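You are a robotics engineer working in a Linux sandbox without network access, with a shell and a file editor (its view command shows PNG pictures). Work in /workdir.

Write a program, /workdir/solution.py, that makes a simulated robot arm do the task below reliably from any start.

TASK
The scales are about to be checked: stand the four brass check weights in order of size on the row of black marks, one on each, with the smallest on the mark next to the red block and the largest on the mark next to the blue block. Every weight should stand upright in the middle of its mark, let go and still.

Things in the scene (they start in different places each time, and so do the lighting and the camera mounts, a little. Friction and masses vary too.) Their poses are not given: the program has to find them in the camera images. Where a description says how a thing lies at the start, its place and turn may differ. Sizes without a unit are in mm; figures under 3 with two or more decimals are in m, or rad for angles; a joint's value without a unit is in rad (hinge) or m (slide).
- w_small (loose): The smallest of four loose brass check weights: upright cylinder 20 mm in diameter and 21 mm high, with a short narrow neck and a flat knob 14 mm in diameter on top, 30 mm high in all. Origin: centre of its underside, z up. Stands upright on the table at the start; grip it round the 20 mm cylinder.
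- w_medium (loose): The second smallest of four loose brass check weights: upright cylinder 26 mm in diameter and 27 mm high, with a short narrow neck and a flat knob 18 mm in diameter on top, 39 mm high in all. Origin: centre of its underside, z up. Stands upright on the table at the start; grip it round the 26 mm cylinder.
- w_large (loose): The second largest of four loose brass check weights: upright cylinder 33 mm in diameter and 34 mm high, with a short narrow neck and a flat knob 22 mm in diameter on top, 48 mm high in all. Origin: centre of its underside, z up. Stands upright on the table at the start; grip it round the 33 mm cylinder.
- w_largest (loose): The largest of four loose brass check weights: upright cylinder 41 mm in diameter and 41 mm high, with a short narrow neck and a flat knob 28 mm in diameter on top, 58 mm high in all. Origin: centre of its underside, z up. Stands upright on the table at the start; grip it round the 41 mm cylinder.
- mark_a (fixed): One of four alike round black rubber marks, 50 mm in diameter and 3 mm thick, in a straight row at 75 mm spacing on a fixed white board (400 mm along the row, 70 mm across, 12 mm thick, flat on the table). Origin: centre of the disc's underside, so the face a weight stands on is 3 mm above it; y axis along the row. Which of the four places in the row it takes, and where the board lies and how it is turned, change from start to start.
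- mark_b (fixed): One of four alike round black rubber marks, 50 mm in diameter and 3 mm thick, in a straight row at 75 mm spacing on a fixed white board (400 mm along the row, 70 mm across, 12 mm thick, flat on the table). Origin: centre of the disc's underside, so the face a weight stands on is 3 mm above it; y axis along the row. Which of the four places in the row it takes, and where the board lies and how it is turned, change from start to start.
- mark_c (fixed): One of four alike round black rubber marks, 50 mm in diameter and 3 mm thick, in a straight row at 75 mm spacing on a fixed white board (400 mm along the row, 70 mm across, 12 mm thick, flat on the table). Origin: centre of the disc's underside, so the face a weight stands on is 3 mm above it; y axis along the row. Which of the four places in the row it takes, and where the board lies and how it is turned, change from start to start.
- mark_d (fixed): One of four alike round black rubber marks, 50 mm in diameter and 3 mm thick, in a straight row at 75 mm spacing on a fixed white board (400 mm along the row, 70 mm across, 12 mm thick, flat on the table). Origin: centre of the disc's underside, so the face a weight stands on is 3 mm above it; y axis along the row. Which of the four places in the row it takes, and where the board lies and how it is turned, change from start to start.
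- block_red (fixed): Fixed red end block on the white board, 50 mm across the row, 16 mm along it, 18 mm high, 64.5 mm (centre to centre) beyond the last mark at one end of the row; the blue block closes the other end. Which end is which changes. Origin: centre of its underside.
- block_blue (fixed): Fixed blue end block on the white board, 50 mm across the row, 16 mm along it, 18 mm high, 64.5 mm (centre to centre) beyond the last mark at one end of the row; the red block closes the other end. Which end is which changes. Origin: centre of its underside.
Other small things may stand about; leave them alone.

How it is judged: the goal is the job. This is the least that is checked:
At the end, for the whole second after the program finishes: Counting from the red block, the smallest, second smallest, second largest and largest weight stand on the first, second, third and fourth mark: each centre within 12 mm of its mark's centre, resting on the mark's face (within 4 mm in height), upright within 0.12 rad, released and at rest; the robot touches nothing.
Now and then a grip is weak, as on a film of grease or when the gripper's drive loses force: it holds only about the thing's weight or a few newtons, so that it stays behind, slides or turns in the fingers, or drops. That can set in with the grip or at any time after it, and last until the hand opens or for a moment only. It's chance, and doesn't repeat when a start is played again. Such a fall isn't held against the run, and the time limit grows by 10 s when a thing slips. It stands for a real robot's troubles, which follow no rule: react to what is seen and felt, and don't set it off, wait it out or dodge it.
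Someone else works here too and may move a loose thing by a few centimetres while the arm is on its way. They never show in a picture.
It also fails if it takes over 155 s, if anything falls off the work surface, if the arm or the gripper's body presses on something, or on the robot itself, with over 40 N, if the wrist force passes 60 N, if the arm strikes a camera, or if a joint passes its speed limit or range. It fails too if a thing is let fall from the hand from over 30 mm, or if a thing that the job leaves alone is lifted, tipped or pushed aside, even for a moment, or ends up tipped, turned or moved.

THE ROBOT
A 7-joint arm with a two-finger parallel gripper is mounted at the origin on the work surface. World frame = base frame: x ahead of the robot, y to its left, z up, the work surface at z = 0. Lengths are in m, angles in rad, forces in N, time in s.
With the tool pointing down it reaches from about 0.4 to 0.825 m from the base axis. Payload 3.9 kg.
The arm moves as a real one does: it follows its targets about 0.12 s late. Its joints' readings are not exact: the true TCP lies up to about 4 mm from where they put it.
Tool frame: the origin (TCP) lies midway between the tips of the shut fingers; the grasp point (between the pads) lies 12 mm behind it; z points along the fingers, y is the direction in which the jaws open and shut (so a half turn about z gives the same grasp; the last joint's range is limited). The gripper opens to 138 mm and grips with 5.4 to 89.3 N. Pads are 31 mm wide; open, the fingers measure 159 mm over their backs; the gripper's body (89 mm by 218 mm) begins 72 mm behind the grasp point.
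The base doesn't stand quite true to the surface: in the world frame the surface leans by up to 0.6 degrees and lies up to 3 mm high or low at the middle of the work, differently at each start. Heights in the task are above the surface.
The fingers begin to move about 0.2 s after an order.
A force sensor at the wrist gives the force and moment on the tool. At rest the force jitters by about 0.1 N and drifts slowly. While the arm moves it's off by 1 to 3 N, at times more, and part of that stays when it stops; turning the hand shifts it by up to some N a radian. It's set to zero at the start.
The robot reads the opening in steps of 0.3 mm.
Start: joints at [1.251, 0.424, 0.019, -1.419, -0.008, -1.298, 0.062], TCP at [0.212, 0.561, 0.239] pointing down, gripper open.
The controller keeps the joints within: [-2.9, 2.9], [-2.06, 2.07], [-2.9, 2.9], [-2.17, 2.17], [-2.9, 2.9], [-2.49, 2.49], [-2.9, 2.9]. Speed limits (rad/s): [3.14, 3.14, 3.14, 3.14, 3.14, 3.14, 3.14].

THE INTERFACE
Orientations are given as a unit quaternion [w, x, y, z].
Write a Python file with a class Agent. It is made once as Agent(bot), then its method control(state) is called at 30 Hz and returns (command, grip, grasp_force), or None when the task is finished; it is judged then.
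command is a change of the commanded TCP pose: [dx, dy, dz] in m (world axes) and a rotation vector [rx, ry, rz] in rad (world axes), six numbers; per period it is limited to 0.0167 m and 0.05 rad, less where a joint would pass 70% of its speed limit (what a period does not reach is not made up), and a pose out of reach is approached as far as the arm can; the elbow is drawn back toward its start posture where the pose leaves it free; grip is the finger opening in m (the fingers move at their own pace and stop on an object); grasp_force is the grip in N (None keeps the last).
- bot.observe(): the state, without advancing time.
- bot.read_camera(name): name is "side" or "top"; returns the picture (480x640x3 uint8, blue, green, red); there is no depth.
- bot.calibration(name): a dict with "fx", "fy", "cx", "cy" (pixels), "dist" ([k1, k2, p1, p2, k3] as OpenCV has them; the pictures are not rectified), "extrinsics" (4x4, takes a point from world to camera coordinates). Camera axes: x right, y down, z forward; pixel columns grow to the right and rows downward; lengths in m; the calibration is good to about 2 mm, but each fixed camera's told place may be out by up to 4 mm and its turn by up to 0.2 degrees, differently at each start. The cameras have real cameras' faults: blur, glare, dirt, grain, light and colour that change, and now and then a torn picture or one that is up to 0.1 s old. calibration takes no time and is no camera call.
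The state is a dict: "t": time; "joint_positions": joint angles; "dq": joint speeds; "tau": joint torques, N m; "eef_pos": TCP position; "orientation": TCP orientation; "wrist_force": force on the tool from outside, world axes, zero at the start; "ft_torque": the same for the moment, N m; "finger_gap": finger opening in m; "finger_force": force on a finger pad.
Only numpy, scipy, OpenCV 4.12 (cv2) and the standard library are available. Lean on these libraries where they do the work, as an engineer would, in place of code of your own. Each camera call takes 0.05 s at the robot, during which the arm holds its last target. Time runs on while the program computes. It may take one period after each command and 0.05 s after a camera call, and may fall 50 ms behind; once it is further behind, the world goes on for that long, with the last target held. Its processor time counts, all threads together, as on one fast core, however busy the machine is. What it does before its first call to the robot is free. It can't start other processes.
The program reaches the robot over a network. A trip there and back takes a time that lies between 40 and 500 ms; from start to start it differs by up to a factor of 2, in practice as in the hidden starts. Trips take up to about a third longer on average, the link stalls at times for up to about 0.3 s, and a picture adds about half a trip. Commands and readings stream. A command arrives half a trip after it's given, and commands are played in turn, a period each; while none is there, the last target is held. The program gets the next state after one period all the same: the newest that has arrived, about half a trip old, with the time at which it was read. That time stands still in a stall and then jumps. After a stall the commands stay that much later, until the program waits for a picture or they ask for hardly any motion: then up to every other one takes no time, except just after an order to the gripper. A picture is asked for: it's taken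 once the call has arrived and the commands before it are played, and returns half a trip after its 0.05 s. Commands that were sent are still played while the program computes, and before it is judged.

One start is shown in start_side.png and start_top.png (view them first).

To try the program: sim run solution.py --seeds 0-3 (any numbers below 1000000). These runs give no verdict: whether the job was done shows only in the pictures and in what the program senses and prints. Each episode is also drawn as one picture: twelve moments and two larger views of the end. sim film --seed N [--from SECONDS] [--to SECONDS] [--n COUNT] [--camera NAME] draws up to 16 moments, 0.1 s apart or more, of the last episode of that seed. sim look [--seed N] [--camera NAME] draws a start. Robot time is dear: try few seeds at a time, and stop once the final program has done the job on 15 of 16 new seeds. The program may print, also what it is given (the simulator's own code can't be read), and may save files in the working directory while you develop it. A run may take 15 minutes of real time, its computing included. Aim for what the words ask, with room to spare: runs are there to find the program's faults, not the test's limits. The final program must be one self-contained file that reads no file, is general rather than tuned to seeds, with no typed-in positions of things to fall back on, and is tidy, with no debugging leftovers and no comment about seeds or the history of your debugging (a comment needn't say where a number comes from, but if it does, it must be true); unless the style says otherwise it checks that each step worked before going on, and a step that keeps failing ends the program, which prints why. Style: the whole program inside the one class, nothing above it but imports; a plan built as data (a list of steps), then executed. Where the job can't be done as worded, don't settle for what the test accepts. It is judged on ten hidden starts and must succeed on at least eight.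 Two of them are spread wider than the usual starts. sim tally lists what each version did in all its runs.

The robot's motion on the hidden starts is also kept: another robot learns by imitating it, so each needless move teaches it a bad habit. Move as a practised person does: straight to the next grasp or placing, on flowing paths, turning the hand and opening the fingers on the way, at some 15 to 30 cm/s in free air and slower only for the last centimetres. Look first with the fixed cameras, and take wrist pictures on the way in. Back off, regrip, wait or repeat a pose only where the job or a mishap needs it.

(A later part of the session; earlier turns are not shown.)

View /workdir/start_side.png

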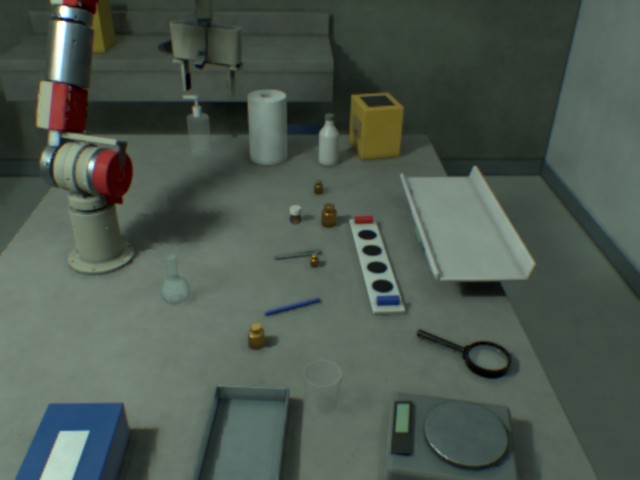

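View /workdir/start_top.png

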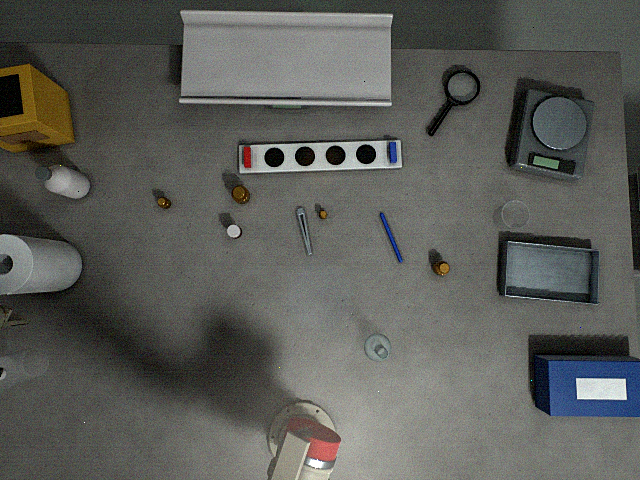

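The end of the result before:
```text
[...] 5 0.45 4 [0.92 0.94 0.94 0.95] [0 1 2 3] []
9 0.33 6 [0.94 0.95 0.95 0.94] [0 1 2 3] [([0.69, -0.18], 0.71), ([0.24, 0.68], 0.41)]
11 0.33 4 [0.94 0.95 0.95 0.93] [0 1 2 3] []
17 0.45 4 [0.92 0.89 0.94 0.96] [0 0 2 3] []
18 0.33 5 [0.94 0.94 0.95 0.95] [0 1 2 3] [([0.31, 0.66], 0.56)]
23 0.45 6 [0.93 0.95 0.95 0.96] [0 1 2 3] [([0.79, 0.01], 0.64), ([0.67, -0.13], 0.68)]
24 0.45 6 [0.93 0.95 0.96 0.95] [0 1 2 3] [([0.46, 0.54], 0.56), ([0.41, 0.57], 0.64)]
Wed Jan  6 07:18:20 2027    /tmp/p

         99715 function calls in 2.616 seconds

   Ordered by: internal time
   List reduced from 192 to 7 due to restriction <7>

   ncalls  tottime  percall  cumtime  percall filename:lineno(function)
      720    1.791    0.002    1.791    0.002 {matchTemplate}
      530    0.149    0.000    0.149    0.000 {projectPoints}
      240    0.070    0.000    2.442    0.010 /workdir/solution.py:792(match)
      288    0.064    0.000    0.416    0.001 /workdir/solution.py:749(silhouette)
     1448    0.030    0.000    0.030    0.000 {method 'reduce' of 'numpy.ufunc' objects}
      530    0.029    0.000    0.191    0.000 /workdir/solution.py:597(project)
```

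```bash
cd /workdir; python3 - <<'E'
import cv2,numpy as np,time
from scipy.signal import correlate2d,fftconvolve
for n in (None,1):
    if n: cv2.setNumThreads(1)
    for S in (6,32):
        a=np.random.rand(34+2*S,30+2*S).astype('f4');b=np.random.rand(34,30).astype('f4')
        for nm,f in(('mt',lambda:cv2.matchTemplate(a,b,cv2.TM_CCORR)),('f2',lambda:cv2.filter2D(a,-1,b,anchor=(0,0))),('fft',lambda:fftconvolve(a,b[::-1,::-1],'valid'))):
            t=time.process_time()
            for i in range(100): f()
            print(n,S,nm,round((time.process_time()-t)*10,2),'ms')
E
wc -l solution.py; cat solution.py
```

```text
None 6 mt 2.55 ms
None 6 f2 3.4 ms
None 6 fft 0.27 ms
None 32 mt 0.24 ms
None 32 f2 8.89 ms
None 32 fft 0.7 ms
1 6 mt 2.97 ms
1 6 f2 5.05 ms
1 6 fft 0.38 ms
1 32 mt 0.24 ms
1 32 f2 8.24 ms
1 32 fft 0.67 ms
914 solution.py
from collections import Counter, deque
from itertools import combinations, permutations, product

import cv2
import numpy as np
from scipy.cluster.vq import kmeans2
from scipy.ndimage import map_coordinates, maximum_filter
from scipy.optimize import linear_sum_assignment
from scipy.spatial.transform import Rotation


class Agent:
    """Stands four brass weights on a row of marks, smallest at the red block.

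    Weights are numbered 0 (smallest) to 3; weight k belongs on mark k. The plan is
    a list of (step, arguments...). A step yields motion commands and returns None
    if it worked, or else the reason why it did not. A hand pose is
    [x, y, z, yaw, lean]; with no lean the fingers point straight down.
    """

    NAMES = ("smallest", "second smallest", "second largest", "largest")
    DIAMETER = (0.020, 0.026, 0.033, 0.041)
    BODY_HEIGHT = (0.021, 0.027, 0.034, 0.041)
    KNOB = (0.014, 0.018, 0.022, 0.028)
    HEIGHT = (0.030, 0.039, 0.048, 0.058)
    TIP_HEIGHT = (0.009, 0.012, 0.015, 0.018)   # fingertips above the weight's underside
    GRIP_FORCE = (10.0, 10.0, 12.0, 16.0)       # firm, yet a weight slides before it jams

    MARK_RADIUS, MARK_PITCH, MARK_TOP = 0.025, 0.075, 0.015
    BOARD_HALF, BOARD_TOP = (0.200, 0.035), 0.012
    BLOCK_AT, BLOCK_HALF, BLOCK_TOP = 0.177, (0.008, 0.025), 0.030

    START_TCP = (0.212, 0.561, 0.239)           # the controller's target at the start
    PAD_HALF_WIDTH = 0.0155
    HAND_LENGTH = 0.33                          # fingertips to wrist, roughly
    DT = 1 / 30
    SPEED, CARRY_SPEED, DESCENT_SPEED, CREEP = 0.28, 0.24, 0.15, 0.010
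    ACCELERATION, TURN_SPEED = 0.42, 1.1
    TRAVEL_HEIGHT, INNER_REACH = 0.100, 0.44
    JAW_MARGIN, WIDE_MARGIN = 0.012, 0.015      # room beside a weight whose place is sure, or less so
    PICK_LEAN, STAND_LEAN = np.radians(-22), np.radians(68)     # a quarter turn apart
    MAX_TWIST = 2.7                             # of the hand against the arm's bearing
    CENTRED = 0.008                             # a weight further off its mark is set again
    TRIES = 4

    MAP_ORIGIN, MAP_CELL, MAP_SHAPE = np.array([0.15, -0.70]), 0.002, (400, 700)

    def __init__(self, bot):
        self.bot = bot
        self.cameras = {name: self.make_camera(bot.calibration(name)) for name in ("top", "side")}
        self.state = bot.observe()
        self.pose = np.r_[self.START_TCP, self.measured_rotation().as_euler("xyz")[2], 0.0]
        self.rotation, self.velocity = self.rotation_of(self.pose), np.zeros(5)
        self.opening, self.force = self.state["finger_gap"], self.GRIP_FORCE[0]
        self.recent_force = deque(maxlen=12)
        self.grid = self.MAP_ORIGIN + np.moveaxis(np.indices(self.MAP_SHAPE), 0, -1) * self.MAP_CELL
        self.marks = self.row = self.board = self.clutter = self.outside = self.surroundings = None
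        self.grip = None                        # how the hand takes the present weight
        self.hang = None                        # least and most that the held weight reaches below the fingertips
        self.weights = {}
        self.side_trend = np.zeros((2, 2))      # the side camera's error: constant, and per metre of y
        self.bias = np.zeros(2)                 # arm coordinates minus camera coordinates
        self.bias_samples, self.ungauged = [], {}
        self.plan = [("find_board",), ("schedule",)]
        self.commands = self.execute()

    def control(self, state):
        self.state = state
        self.recent_force.append(state["wrist_force"][2])
        command = next(self.commands, None)
        return None if command is None else (command, self.opening, self.force)

    # ------------------------------------------------------------------ plan

    def execute(self):
        failures = Counter()
        while self.plan:
            step = self.plan.pop(0)
            trouble = yield from getattr(self, step[0])(*step[1:])
            if trouble:
                failures[step] += 1
                print(f"{self.state['t']:.1f} s, {step[0]}: {trouble}.")
                if failures[step] >= (2 if step[0] == "approach" else self.TRIES):
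                    print(f"Stopping: {step[0]} has failed {failures[step]} times.")
                    return
                self.plan = self.recovery(step, first=failures[step] == 1)

    def transfer(self, k):
        """The steps that take weight k to its mark. A fallen one is stood up first,
        and before that moved to open ground if it lies in a cramped place."""
        weight, fetch = self.weights[k], ["approach", "sight", "grasp"]
        steps = fetch + ["carry", "set_down", "release"]
        if weight["heading"] is not None:
            steps = fetch + ["stand_up", "release"] + steps
            weight["cramped"] = self.is_cramped(k)
            if weight["cramped"]:
                steps = fetch + ["lay_clear", "release"] + steps
        return [(step, k) for step in steps]

    def recovery(self, step, first):
        """The plan that replaces the rest when a step has failed."""
        afresh = [("stand_aside",), ("survey",), ("schedule",)]
        if step[0] == "find_board":
            return [step, ("schedule",)]
        if step[0] == "inspect" and self.weights:
            return [("schedule",)]
        if step[0] not in ("grasp", "carry", "set_down", "stand_up", "lay_clear"):
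            return afresh
        k = step[1]
        left_behind = np.linalg.norm(self.pose[:2] - self.weights[k]["xy"]) < 0.03
        if first and left_behind and self.weights[k]["heading"] is None:
            return [("let_go", k)] + self.transfer(k) + [("schedule",)]
        return [("let_go", k)] + afresh

    def schedule(self):
        """Plan the transfers that are still needed: short ways, hidden weights after
        those that hide them, and no weight before its mark is free."""
        todo = [k for k in range(4) if not self.is_home(k)]
        hidden = {(k, j): self.hidden(k, j) for k, j in permutations(todo, 2)}

        def cost(order):
            total, here = 0.0, self.pose[:2]
            for i, k in enumerate(order):
                total += np.linalg.norm(self.weights[k]["xy"] - here)
                here = self.marks[k]
                for j in order[i + 1:]:
                    total += 4 * hidden[k, j] + 10 * (np.linalg.norm(self.weights[j]["xy"] - here) < 0.06)
            return total

        self.plan = [step for k in min(permutations(todo), key=cost) for step in self.transfer(k)]
        self.plan += [("withdraw",), ("inspect",)]
        yield from ()

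    def is_home(self, k):
        weight = self.weights[k]
        return weight["heading"] is None and np.linalg.norm(weight["xy"] - self.marks[k]) < self.CENTRED

    # ------------------------------------------------------- steps that look

    def find_board(self):
        """First look: the marks, which end is red, the weights and the clutter."""
        yield from ()
        for camera in self.cameras.values():
            camera["shift"] = np.zeros(3)
        views = self.pictures()
        rows = {name: self.find_row(name, view) for name, view in views.items()}
        if any(row is None for row in rows.values()):
            return "the row of marks is not in both pictures"
        (top, along), (side, _) = rows["top"], rows["side"]
        if np.linalg.norm(top - side) > 0.035:
            return "the cameras disagree about the board"
        centre = top + (side - top) * (0.5, 0.15)   # the side camera judges depth poorly
        self.cameras["top"]["shift"][:2] = top - centre
        self.cameras["side"]["shift"][:2] = side - centre
        ends = [np.r_[centre + sign * self.BLOCK_AT * along, self.BLOCK_TOP - 0.002] for sign in (-1, 1)]
        redness = np.zeros(2)
        for name, view in views.items():
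            for i, pixel in enumerate(self.project(name, ends)):
                blue, _, red = cv2.getRectSubPix(view, (3, 3), tuple(pixel)).mean(axis=(0, 1))
                redness[i] += (red - blue) / (red + blue)
        if redness[0] * redness[1] >= 0:
            return "no red and blue block at the ends of the row"
        self.row = along * np.sign(redness[0])
        self.marks = centre + np.outer(np.arange(4) - 1.5, self.row) * self.MARK_PITCH
        return self.find_weights(views, may_lie=False) or self.map_clutter(views)

    def survey(self):
        """With the arm out of the way, find the weights and the clutter afresh."""
        yield from self.settle()
        views = self.pictures()
        return self.find_weights(views, may_lie=True) or self.map_clutter(views)

    def sight(self, k):
        """From above the weight, check that it is still where it was, and follow it if not."""
        weight = self.weights[k]
        for _ in range(self.TRIES):
            side = self.brass(self.picture("side"))
            if np.linalg.norm(self.bot.observe()["eef_pos"] - self.pose[:3]) > 0.015:
                yield from self.settle()
            for j in range(4):
                if j != k and not self.is_home(j):
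                    self.track(j, side, sure=True)
            moved = self.track(k, side, sure=False)
            if moved is None:
                return f"the {self.NAMES[k]} weight is not to be seen as expected"
            self.refine_from_above([k] if moved > 0.006 else [])
            if moved < 0.010:
                return None
            print(f"{self.state['t']:.1f} s: the {self.NAMES[k]} weight has moved by {1000 * moved:.0f} mm.")
            weight["margin"] = self.WIDE_MARGIN
            trouble = yield from self.approach(k)
            if trouble:
                return trouble
        return f"the {self.NAMES[k]} weight does not stay put"

    def refine_from_above(self, doubtful):
        """Measure doubtful weights, and the first one placed, from above, unless the arm hides them."""
        if not doubtful and (self.bias_samples or not self.ungauged):
            return
        top = self.brass_from_above(self.picture("top"))[0]
        for k in {*doubtful, *self.ungauged}:
            weight = self.weights[k]
            xy, score = self.match("top", top, k, weight["xy"], 6, weight["heading"])
            if score > 0.87 and k in doubtful:
                weight["side"], weight["xy"] = weight["side"] + weight["xy"] - xy, xy
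            elif score > 0.87:
                self.gauge(k, xy)

    def inspect(self):
        """Last look: every weight upright in the middle of its own mark."""
        yield from ()
        trouble = self.find_weights(self.pictures(), may_lie=True)
        if trouble:
            return trouble
        for k in list(self.ungauged):
            self.gauge(k, self.weights[k]["xy"])
        wrong = [self.NAMES[k] for k in range(4) if not self.is_home(k)]
        if wrong:
            return "not upright in the middle of its mark: " + ", ".join(wrong)
        offsets = [1000 * np.linalg.norm(self.weights[k]["xy"] - self.marks[k]) for k in range(4)]
        print("Done. Seen off centre, smallest first (mm):", ", ".join(f"{d:.1f}" for d in offsets))

    def gauge(self, k, seen):
        """Learn the offset between arm and cameras from where a weight came to stand. It shows
        along the row, where the jaws centre the weight; across it, picking and placing cancel."""
        used, miss = self.ungauged.pop(k), seen - self.marks[k]
        if np.linalg.norm(miss) < 0.016:
            self.bias_samples.append((used - miss) @ self.row)
            self.bias = self.row * sum(self.bias_samples) / (len(self.bias_samples) + 0.2)

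    # ------------------------------------------------------- steps that move

    def approach(self, k):
        """Travel to above the weight, turning the hand and setting the fingers on the way."""
        weight = self.weights[k]
        choose = (self.upright_grip if weight["heading"] is None else
                  self.cramped_grip if weight["cramped"] else self.leaning_grip)
        self.grip = grip = choose(k)
        if self.is_out_of_reach(k):
            return f"the {self.NAMES[k]} weight has ended up where the hand cannot safely take it"
        self.opening, self.force = grip["opening"], self.GRIP_FORCE[k]
        xy = weight["xy"] + grip["offset"] + self.bias
        yield from self.move(self.route(np.r_[xy, self.TRAVEL_HEIGHT, grip["yaw"], grip["lean"]]))

    def grasp(self, k):
        """Come down and close. Where the fingers may meet a surface, the last of the way is felt."""
        weight = self.weights[k]
        floor = self.support(weight["xy"])
        corner = self.PAD_HALF_WIDTH * abs(np.sin(self.grip["lean"]))
        lowest = floor + (self.TIP_HEIGHT[k] if weight["heading"] is None else corner - 0.008)
        clear = max(floor, *map(self.support, self.fingerprint(weight["xy"], self.grip))) + corner + 0.008
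        target = np.r_[weight["xy"] + self.grip["offset"] + self.bias, max(lowest, clear), self.pose[3:]]
        rest = np.median(self.recent_force)
        if (yield from self.move([(target, 0)], self.DESCENT_SPEED, lambda: self.recent_force[-1] - rest > 12)):
            yield from self.lift_off(0.007)
            return "the fingers ran into something"
        if lowest < clear and (yield from self.feel_down(lowest)):
            yield from self.lift_off(0.0025)
        trouble = yield from self.close_fingers(k)
        self.hang = (self.state["eef_pos"][2] - floor,) * 2
        return trouble

    def carry(self, k):
        """Lift, cross over and come down to just above the mark, in one arc."""
        def slipped():
            return self.state["finger_gap"] < self.DIAMETER[k] - 0.003

        def way(height):
            z = self.MARK_TOP + self.hang[1] + 0.005
            return self.route(np.r_[self.marks[k] + self.bias, z, self.row_yaw(self.marks[k]), 0], height)

        if (yield from self.move(way(self.TRAVEL_HEIGHT), self.CARRY_SPEED, slipped)):
            yield from self.brake()
            if not self.empty(k):
                print(f"{self.state['t']:.1f} s: the {self.NAMES[k]} weight has slid down to its knob.")
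                self.hang = (self.BODY_HEIGHT[k], self.HEIGHT[k])
                yield from self.move(way(self.TRAVEL_HEIGHT + 0.04), self.CARRY_SPEED, lambda: self.empty(k))
        if self.empty(k):
            return f"the {self.NAMES[k]} weight slipped out of the fingers"

    def set_down(self, k):
        """Creep down until the mark carries the weight."""
        trouble = yield from self.put_down(k, [], self.MARK_TOP + self.hang[0] - 0.008)
        if not trouble:
            self.weights[k], self.ungauged[k] = self.record(self.marks[k]), self.bias
        return trouble

    def release(self, k):
        """Open, taking the pressure off before the fingers start to move."""
        gap = self.state["finger_gap"]
< truncated lines 304-680 >
...re[tuple(p)])[:12]
        spots = [self.MAP_ORIGIN + self.summit(score, p) * self.MAP_CELL for p in peaks]
        steps = (np.arange(4) - 1.5) * self.MARK_PITCH
        for four in combinations(spots, 4):
            four = np.array(sorted(four, key=lambda p: p[1]))
            centre, along = four.mean(axis=0), steps @ four
            along /= np.linalg.norm(along)
            if np.abs(centre + np.outer(steps, along) - four).max() < 0.006:
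                return centre, along
        return None

    def within(self, xy, centre, half):
        """Whether places lie in a rectangle that is squared up with the row."""
        offset = xy - centre
        return (np.abs(offset @ self.row) < half[0]) & (np.abs(offset @ (-self.row[1], self.row[0])) < half[1])

    def on_board(self, xy, margin=0.0):
        return self.within(xy, self.marks.mean(axis=0), np.add(self.BOARD_HALF, margin))

    def support(self, xy):
        """Height of what lies under a place: a mark, the board or the table."""
        if np.linalg.norm(self.marks - xy, axis=1).min() < self.MARK_RADIUS + 0.003:
            return self.MARK_TOP
        return self.BOARD_TOP if self.on_board(xy) else 0.0

    def map_clutter(self, views):
        """Map what stands out from the table, apart from the weights. What is outside
        the area of the job may be tall, and the gripper's body keeps off it too."""
        maps = {}
        for name, view in views.items():
            small = cv2.resize(view, None, fx=0.25, fy=0.25, interpolation=cv2.INTER_AREA)
            table = cv2.resize(np.float32(cv2.medianBlur(np.uint8(np.clip(small * 100, 1, 255)), 15)), view.shape[1::-1])
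            blue, green, red = cv2.split(cv2.GaussianBlur(view * 100 / table - 1, (0, 0), 0.7))
            light = (blue + green + red) / 3
            fine = np.abs(light - cv2.GaussianBlur(light, (0, 0), 2))
            # Mere darkness may be shadow: only brightness, colour and fine detail count.
            odd = np.maximum(np.maximum(light, 2 * fine), 0.7 * np.abs(red - blue))
            own = cv2.dilate(np.float32(self.outlines(name, range(4)) > 0.2), np.ones((7, 7)))
            maps[name] = self.plan_view(name, np.clip((odd - 0.08) / 0.12, 0, 1) * (1 - own), 0.008)
        seen = cv2.dilate(0.7 * maps["top"] + 0.3 * maps["side"], np.ones((3, 3)))
        self.board = np.float32(self.on_board(self.grid, 0.004))
        self.clutter = seen * (1 - self.board)
        for end in (-1, 1):
            block = self.marks.mean(axis=0) + end * self.BLOCK_AT * self.row
            self.clutter[self.within(self.grid, block, self.BLOCK_HALF)] = 1.0
        if self.outside is None:
            job = np.array([*self.marks, *(weight["xy"] for weight in self.weights.values())])
            beyond = (self.grid < job.min(axis=0) - 0.09) | (self.grid > job.max(axis=0) + (0.04, 0.09))
            self.outside = beyond.any(axis=-1) & ~self.on_board(self.grid, 0.02)
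        self.surroundings = cv2.dilate(maps["top"], np.ones((15, 15))) * self.outside

    # ----------------------------------------------------------- the weights

    def record(self, xy, heading=None):
        """What is known of a weight. heading: where its knob points, if it has fallen over.
        side: how far off the side camera sees it. clarity: how well it matched there.
        upset: it may have toppled since. margin: room to leave beside it in the jaws.
        cramped: it lies where the leaning hand cannot take it."""
        return {"xy": xy, "heading": heading, "side": self.side_error(xy), "clarity": 0.7,
                "upset": True, "margin": self.JAW_MARGIN, "cramped": False}

    def side_error(self, xy):
        return self.side_trend[0] + xy[1] * self.side_trend[1]

    @staticmethod
    def yellowness(view):
        blue, green, red = cv2.split(view)
        return np.sqrt(np.maximum(green - blue, 0) * np.maximum(red - blue, 0)) / (np.maximum(red, green) + 0.2)

    def brass(self, view, faintest=0.45):
        """How much each pixel looks like brass, from 0 to 1, judged against the yellowest nearby."""
        yellow = self.yellowness(view)
        full = cv2.dilate(cv2.GaussianBlur(yellow, (0, 0), 1.5), np.ones((11, 11)))
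        return np.clip((yellow / np.clip(full, faintest, 0.5) - 0.2) / 0.44, 0, 1)

    def faintest_brass(self, view):
        """How yellow the least yellow of the four weights is in a top picture, roughly."""
        if not self.washed_out(view):
            return 0.45
        yellow = self.yellowness(view)
        return next((level for level in (0.45, 0.33, 0.24, 0.17) if len(self.blobs(yellow, 0.7 * level)) >= 4), 0.12)

    def silhouette(self, name, k, xy, heading=None):
        """Soft outline of a weight: (patch, its top left pixel, the 3D centre of the body)."""
        radius, body = self.DIAMETER[k] / 2, self.BODY_HEIGHT[k]
        centre = np.r_[xy, self.support(xy) + (body / 2 if heading is None else radius)]
        axes = np.eye(3)
        if heading is not None:
            axes = np.array([(0, 0, -1), (*self.direction(heading + np.pi / 2), 0), (*self.direction(heading), 0)])
        neck = (body + self.HEIGHT[k]) / 2
        circle = self.direction(np.linspace(0, 2 * np.pi, 16, endpoint=False)).T
        rings = [np.c_[r * circle, np.full(16, z - body / 2)] for r, z in (
            (radius, 0), (radius, body), (radius / 2, body), (radius / 2, neck),
            (self.KNOB[k] / 2, neck), (self.KNOB[k] / 2, self.HEIGHT[k]))]
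        pixels = self.project(name, centre + np.vstack(rings) @ axes)
        corner = np.floor(pixels.min(axis=0)).astype(int) - 6
        width, height = np.ceil(pixels.max(axis=0)).astype(int) + 7 - corner
        fine = np.zeros((8 * height, 8 * width), np.float32)
        for part in np.round((pixels - corner) * 8 + 3.5).astype(np.int32).reshape(3, -1, 2):
            cv2.fillConvexPoly(fine, cv2.convexHull(part), 1.0)
        patch = cv2.resize(fine, (width, height), interpolation=cv2.INTER_AREA)
        return cv2.GaussianBlur(patch, (0, 0), 0.8), corner, centre

    def outlines(self, name, which):
        """A picture-sized mask of some of the weights, where they are believed to be."""
        mask = np.zeros((480, 640), np.float32)
        for k in which:
            weight = self.weights[k]
            xy = weight["xy"] + (weight["side"] if name == "side" else 0)
            patch, (u, v), _ = self.silhouette(name, k, xy, weight["heading"])
            if 0 <= u <= mask.shape[1] - patch.shape[1] and 0 <= v <= mask.shape[0] - patch.shape[0]:
                window = mask[v:v + patch.shape[0], u:u + patch.shape[1]]
                np.maximum(window, patch, out=window)
        return mask

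    def others(self, name, k):
        return cv2.dilate(np.float32(self.outlines(name, set(self.weights) - {k}) > 0.3), np.ones((3, 3)))

    def hidden(self, k, by):
        """The share of weight k that another hides in the side picture."""
        if self.weights[by]["xy"][1] > self.weights[k]["xy"][1]:
            return 0.0
        own = self.outlines("side", [k])
        return (own * self.outlines("side", [by])).sum() / max(own.sum(), 1.0)

    def match(self, name, brass, k, xy, search, heading=None, ignore=None):
        """Slide a weight's outline up to `search` pixels over the brass: (place, fit from 0 to 1)."""
        patch, corner, centre = self.silhouette(name, k, xy, heading)
        size = np.array(patch.shape[::-1]) + 2 * search
        window = (tuple(size), tuple(corner - search + (size - 1) / 2))
        seen = cv2.getRectSubPix(brass, *window)
        valid = np.ones_like(seen) if ignore is None else 1 - cv2.getRectSubPix(ignore, *window)
        around = cv2.dilate(np.float32(patch > 0.3), np.ones((13, 13) if name == "top" else (7, 7)))
        both, model, found = (cv2.matchTemplate(a, b, cv2.TM_CCORR) for a, b in (
            (valid * seen, patch), (valid, patch ** 2), (valid * seen ** 2, around)))
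        score = 2 * both / (model + found + 0.05 * (patch ** 2).sum())
        peak = np.unravel_index(score.argmax(), score.shape)
        pixel = self.project(name, centre)[0] + self.summit(score, peak)[::-1] - search
        return self.locate(name, pixel, centre[2]), float(score[peak])

    def blobs(self, image, level):
        """Weight-sized patches of a top picture that are within the arm's reach: (hull, place)."""
        mask = cv2.morphologyEx(np.uint8(cv2.GaussianBlur(image, (0, 0), 1) > level), cv2.MORPH_CLOSE, np.ones((3, 3)))
        hulls = map(cv2.convexHull, cv2.findContours(mask, cv2.RETR_EXTERNAL, cv2.CHAIN_APPROX_SIMPLE)[0])
        found = [(hull, self.locate("top", hull[:, 0].mean(axis=0), 0.025))
                 for hull in hulls if 10 < cv2.contourArea(hull) < 900]
        return [(hull, xy) for hull, xy in found if xy[0] > 0.2 and 0.3 < np.linalg.norm(xy) < 0.85]

    def brass_from_above(self, view):
        """The brass in a top picture with its highlights filled in, and the places where weights may be."""
        brass, square = self.brass(view, self.faintest_brass(view)), np.ones((3, 3))
        red, blobs = view[..., 2], []
        for hull, xy in self.blobs(brass, 0.4):
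            u, v, width, height = cv2.boundingRect(hull)
            box = np.s_[max(v - 12, 0):v + height + 12, max(u - 12, 0):u + width + 12]
            inside = cv2.fillConvexPoly(np.zeros(brass.shape, np.uint8), hull, 1)[box]
            glare = red[box] > 1.08 * np.percentile(red[box][inside == 0], 70)
            if not self.on_board(xy, 0.02):
                for _ in range(8):
                    inside |= cv2.dilate(inside, square) & glare
                brass[box][(inside > 0) & glare] = 1.0
            brass[box][(cv2.erode(inside, square) > 0) & (red[box] > 0.97)] = 1.0
            blobs.append(cv2.findNonZero(inside)[:, 0] + np.float64([box[1].start, box[0].start]))
        blobs = sorted(blobs, key=len, reverse=True)[:10]
        centres = [blob.mean(axis=0) for blob in blobs]
        if len(blobs) == 3 and len(blobs[0]) > 150:     # two weights may be touching
            centres[:1] = kmeans2(blobs[0], blobs[0][[0, -1]], minit="matrix")[0]
        return brass, [self.locate("top", centre, 0.025) for centre in centres]

    def find_weights(self, views, may_lie):
        """Match the four sizes to the brass seen from above; returns what is wrong, if anything."""
        (top, spots), side = self.brass_from_above(views["top"]), self.brass(views["side"])
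        self.weights = {}
        if len(spots) < 4:
            return f"only {len(spots)} weights are in the top picture"

        def fit(k, spot, headings, ignore):
            above = [(*self.match("top", top, k, spot, 6, heading, ignore[0]), heading) for heading in headings]
            best, fits = max(score for _, score, _ in above), []
            doubt = 0.04 if np.linalg.norm(spot - self.marks[k]) < 0.012 else 0.01      # that it has fallen
            for xy, score, heading in above:
                if score > best - 0.06:
                    beside = self.match("side", side, k, xy + self.side_error(xy), 3, heading, ignore[1])[1]
                    fits.append((0.7 * score + 0.3 * beside - doubt * (heading is not None), xy, heading))
            return max(fits, key=lambda f: f[0])

        def poses(count):
            return [None, *(np.linspace(0, 2 * np.pi, count, endpoint=False) if may_lie else [])]

        fits = [[fit(k, spot, poses(6), (None, None)) for spot in spots] for k in range(4)]
        chosen = linear_sum_assignment([[f[0] for f in row] for row in fits], maximize=True)[1]
        self.weights = {k: self.record(*fits[k][i][1:]) for k, i in enumerate(chosen)}
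        for k in range(4):
            ignore = (self.others("top", k), self.others("side", k))
            score, xy, heading = fit(k, self.weights[k]["xy"], poses(18), ignore)
            if heading is not None:
                score, xy, heading = fit(k, xy, heading + np.radians(np.arange(-16, 17, 4)), ignore)
            if score < 0.6:
                self.weights = {}
                return f"nothing looks like the {self.NAMES[k]} weight"
            self.weights[k] = self.record(xy, heading)
        self.align_side(side)

    def align_side(self, brass):
        """Note how each weight looks from the side, so that a later change means it has moved."""
        def sighting(k):
            weight = self.weights[k]
            seen, score = self.match("side", brass, k, weight["xy"] + weight["side"], 3,
                                     weight["heading"], self.others("side", k))
            return seen - weight["xy"], score

        hidden = [any(self.hidden(k, j) > 0.03 for j in range(4) if j != k) for k in range(4)]
        for _ in range(2):
            sightings = {k: sighting(k) for k in range(4) if not hidden[k]}
            rows = [(1, self.weights[k]["xy"][1], *error) for k, (error, score) in sightings.items() if score > 0.55]
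            rows = np.array(rows + [(0.1, 0, 0, 0), (0, 0.15, 0, 0)])       # with little to go by, assume no error
            self.side_trend = np.linalg.lstsq(rows[:, :2], rows[:, 2:], rcond=None)[0]
            for weight in self.weights.values():
                weight["side"], weight["upset"] = self.side_error(weight["xy"]), False
        for k, (error, score) in sightings.items():
            self.weights[k]["clarity"] = score
            if score > 0.3:
                self.weights[k]["side"] = error

    def track(self, k, brass, sure):
        """Update a weight's place from the side picture. Returns how far it has moved, or None if
        it is not found in its old attitude. With `sure`, only an unmistakable move counts."""
        weight, ignore = self.weights[k], self.others("side", k)
        expected, heading = weight["xy"] + weight["side"], weight["heading"]
        seen, score = self.match("side", brass, k, expected, 2, heading, ignore)
        if sure and score > 0.6 * weight["clarity"]:
            return 0.0
        elsewhere, better = self.match("side", brass, k, expected, 32, heading, ignore)
        if better > (0.75 if sure else max(score + 0.02, 0.4)):
            seen, score = elsewhere, better
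        elif weight["clarity"] < 0.3 and not weight["upset"]:
            return 0.0                          # it was hidden from this camera all along
        if score < 0.65 * weight["clarity"]:
            return None
        if weight["upset"] and heading is None:
            crosswise = np.radians([0, 35, 145, 180, 215, 325])     # lying along the line of sight looks upright
            if max(self.match("side", brass, k, seen, 4, angle, ignore)[1] for angle in crosswise) > score + 0.06:
                return None
        moved = seen - expected
        if not weight["upset"]:                 # a change within the camera's scatter is no move
            moved *= np.clip((np.linalg.norm(moved / (0.004, 0.008)) - 0.6) / 0.6, 0, 1)
        weight["xy"] = weight["xy"] + moved
        return np.linalg.norm(moved)
```

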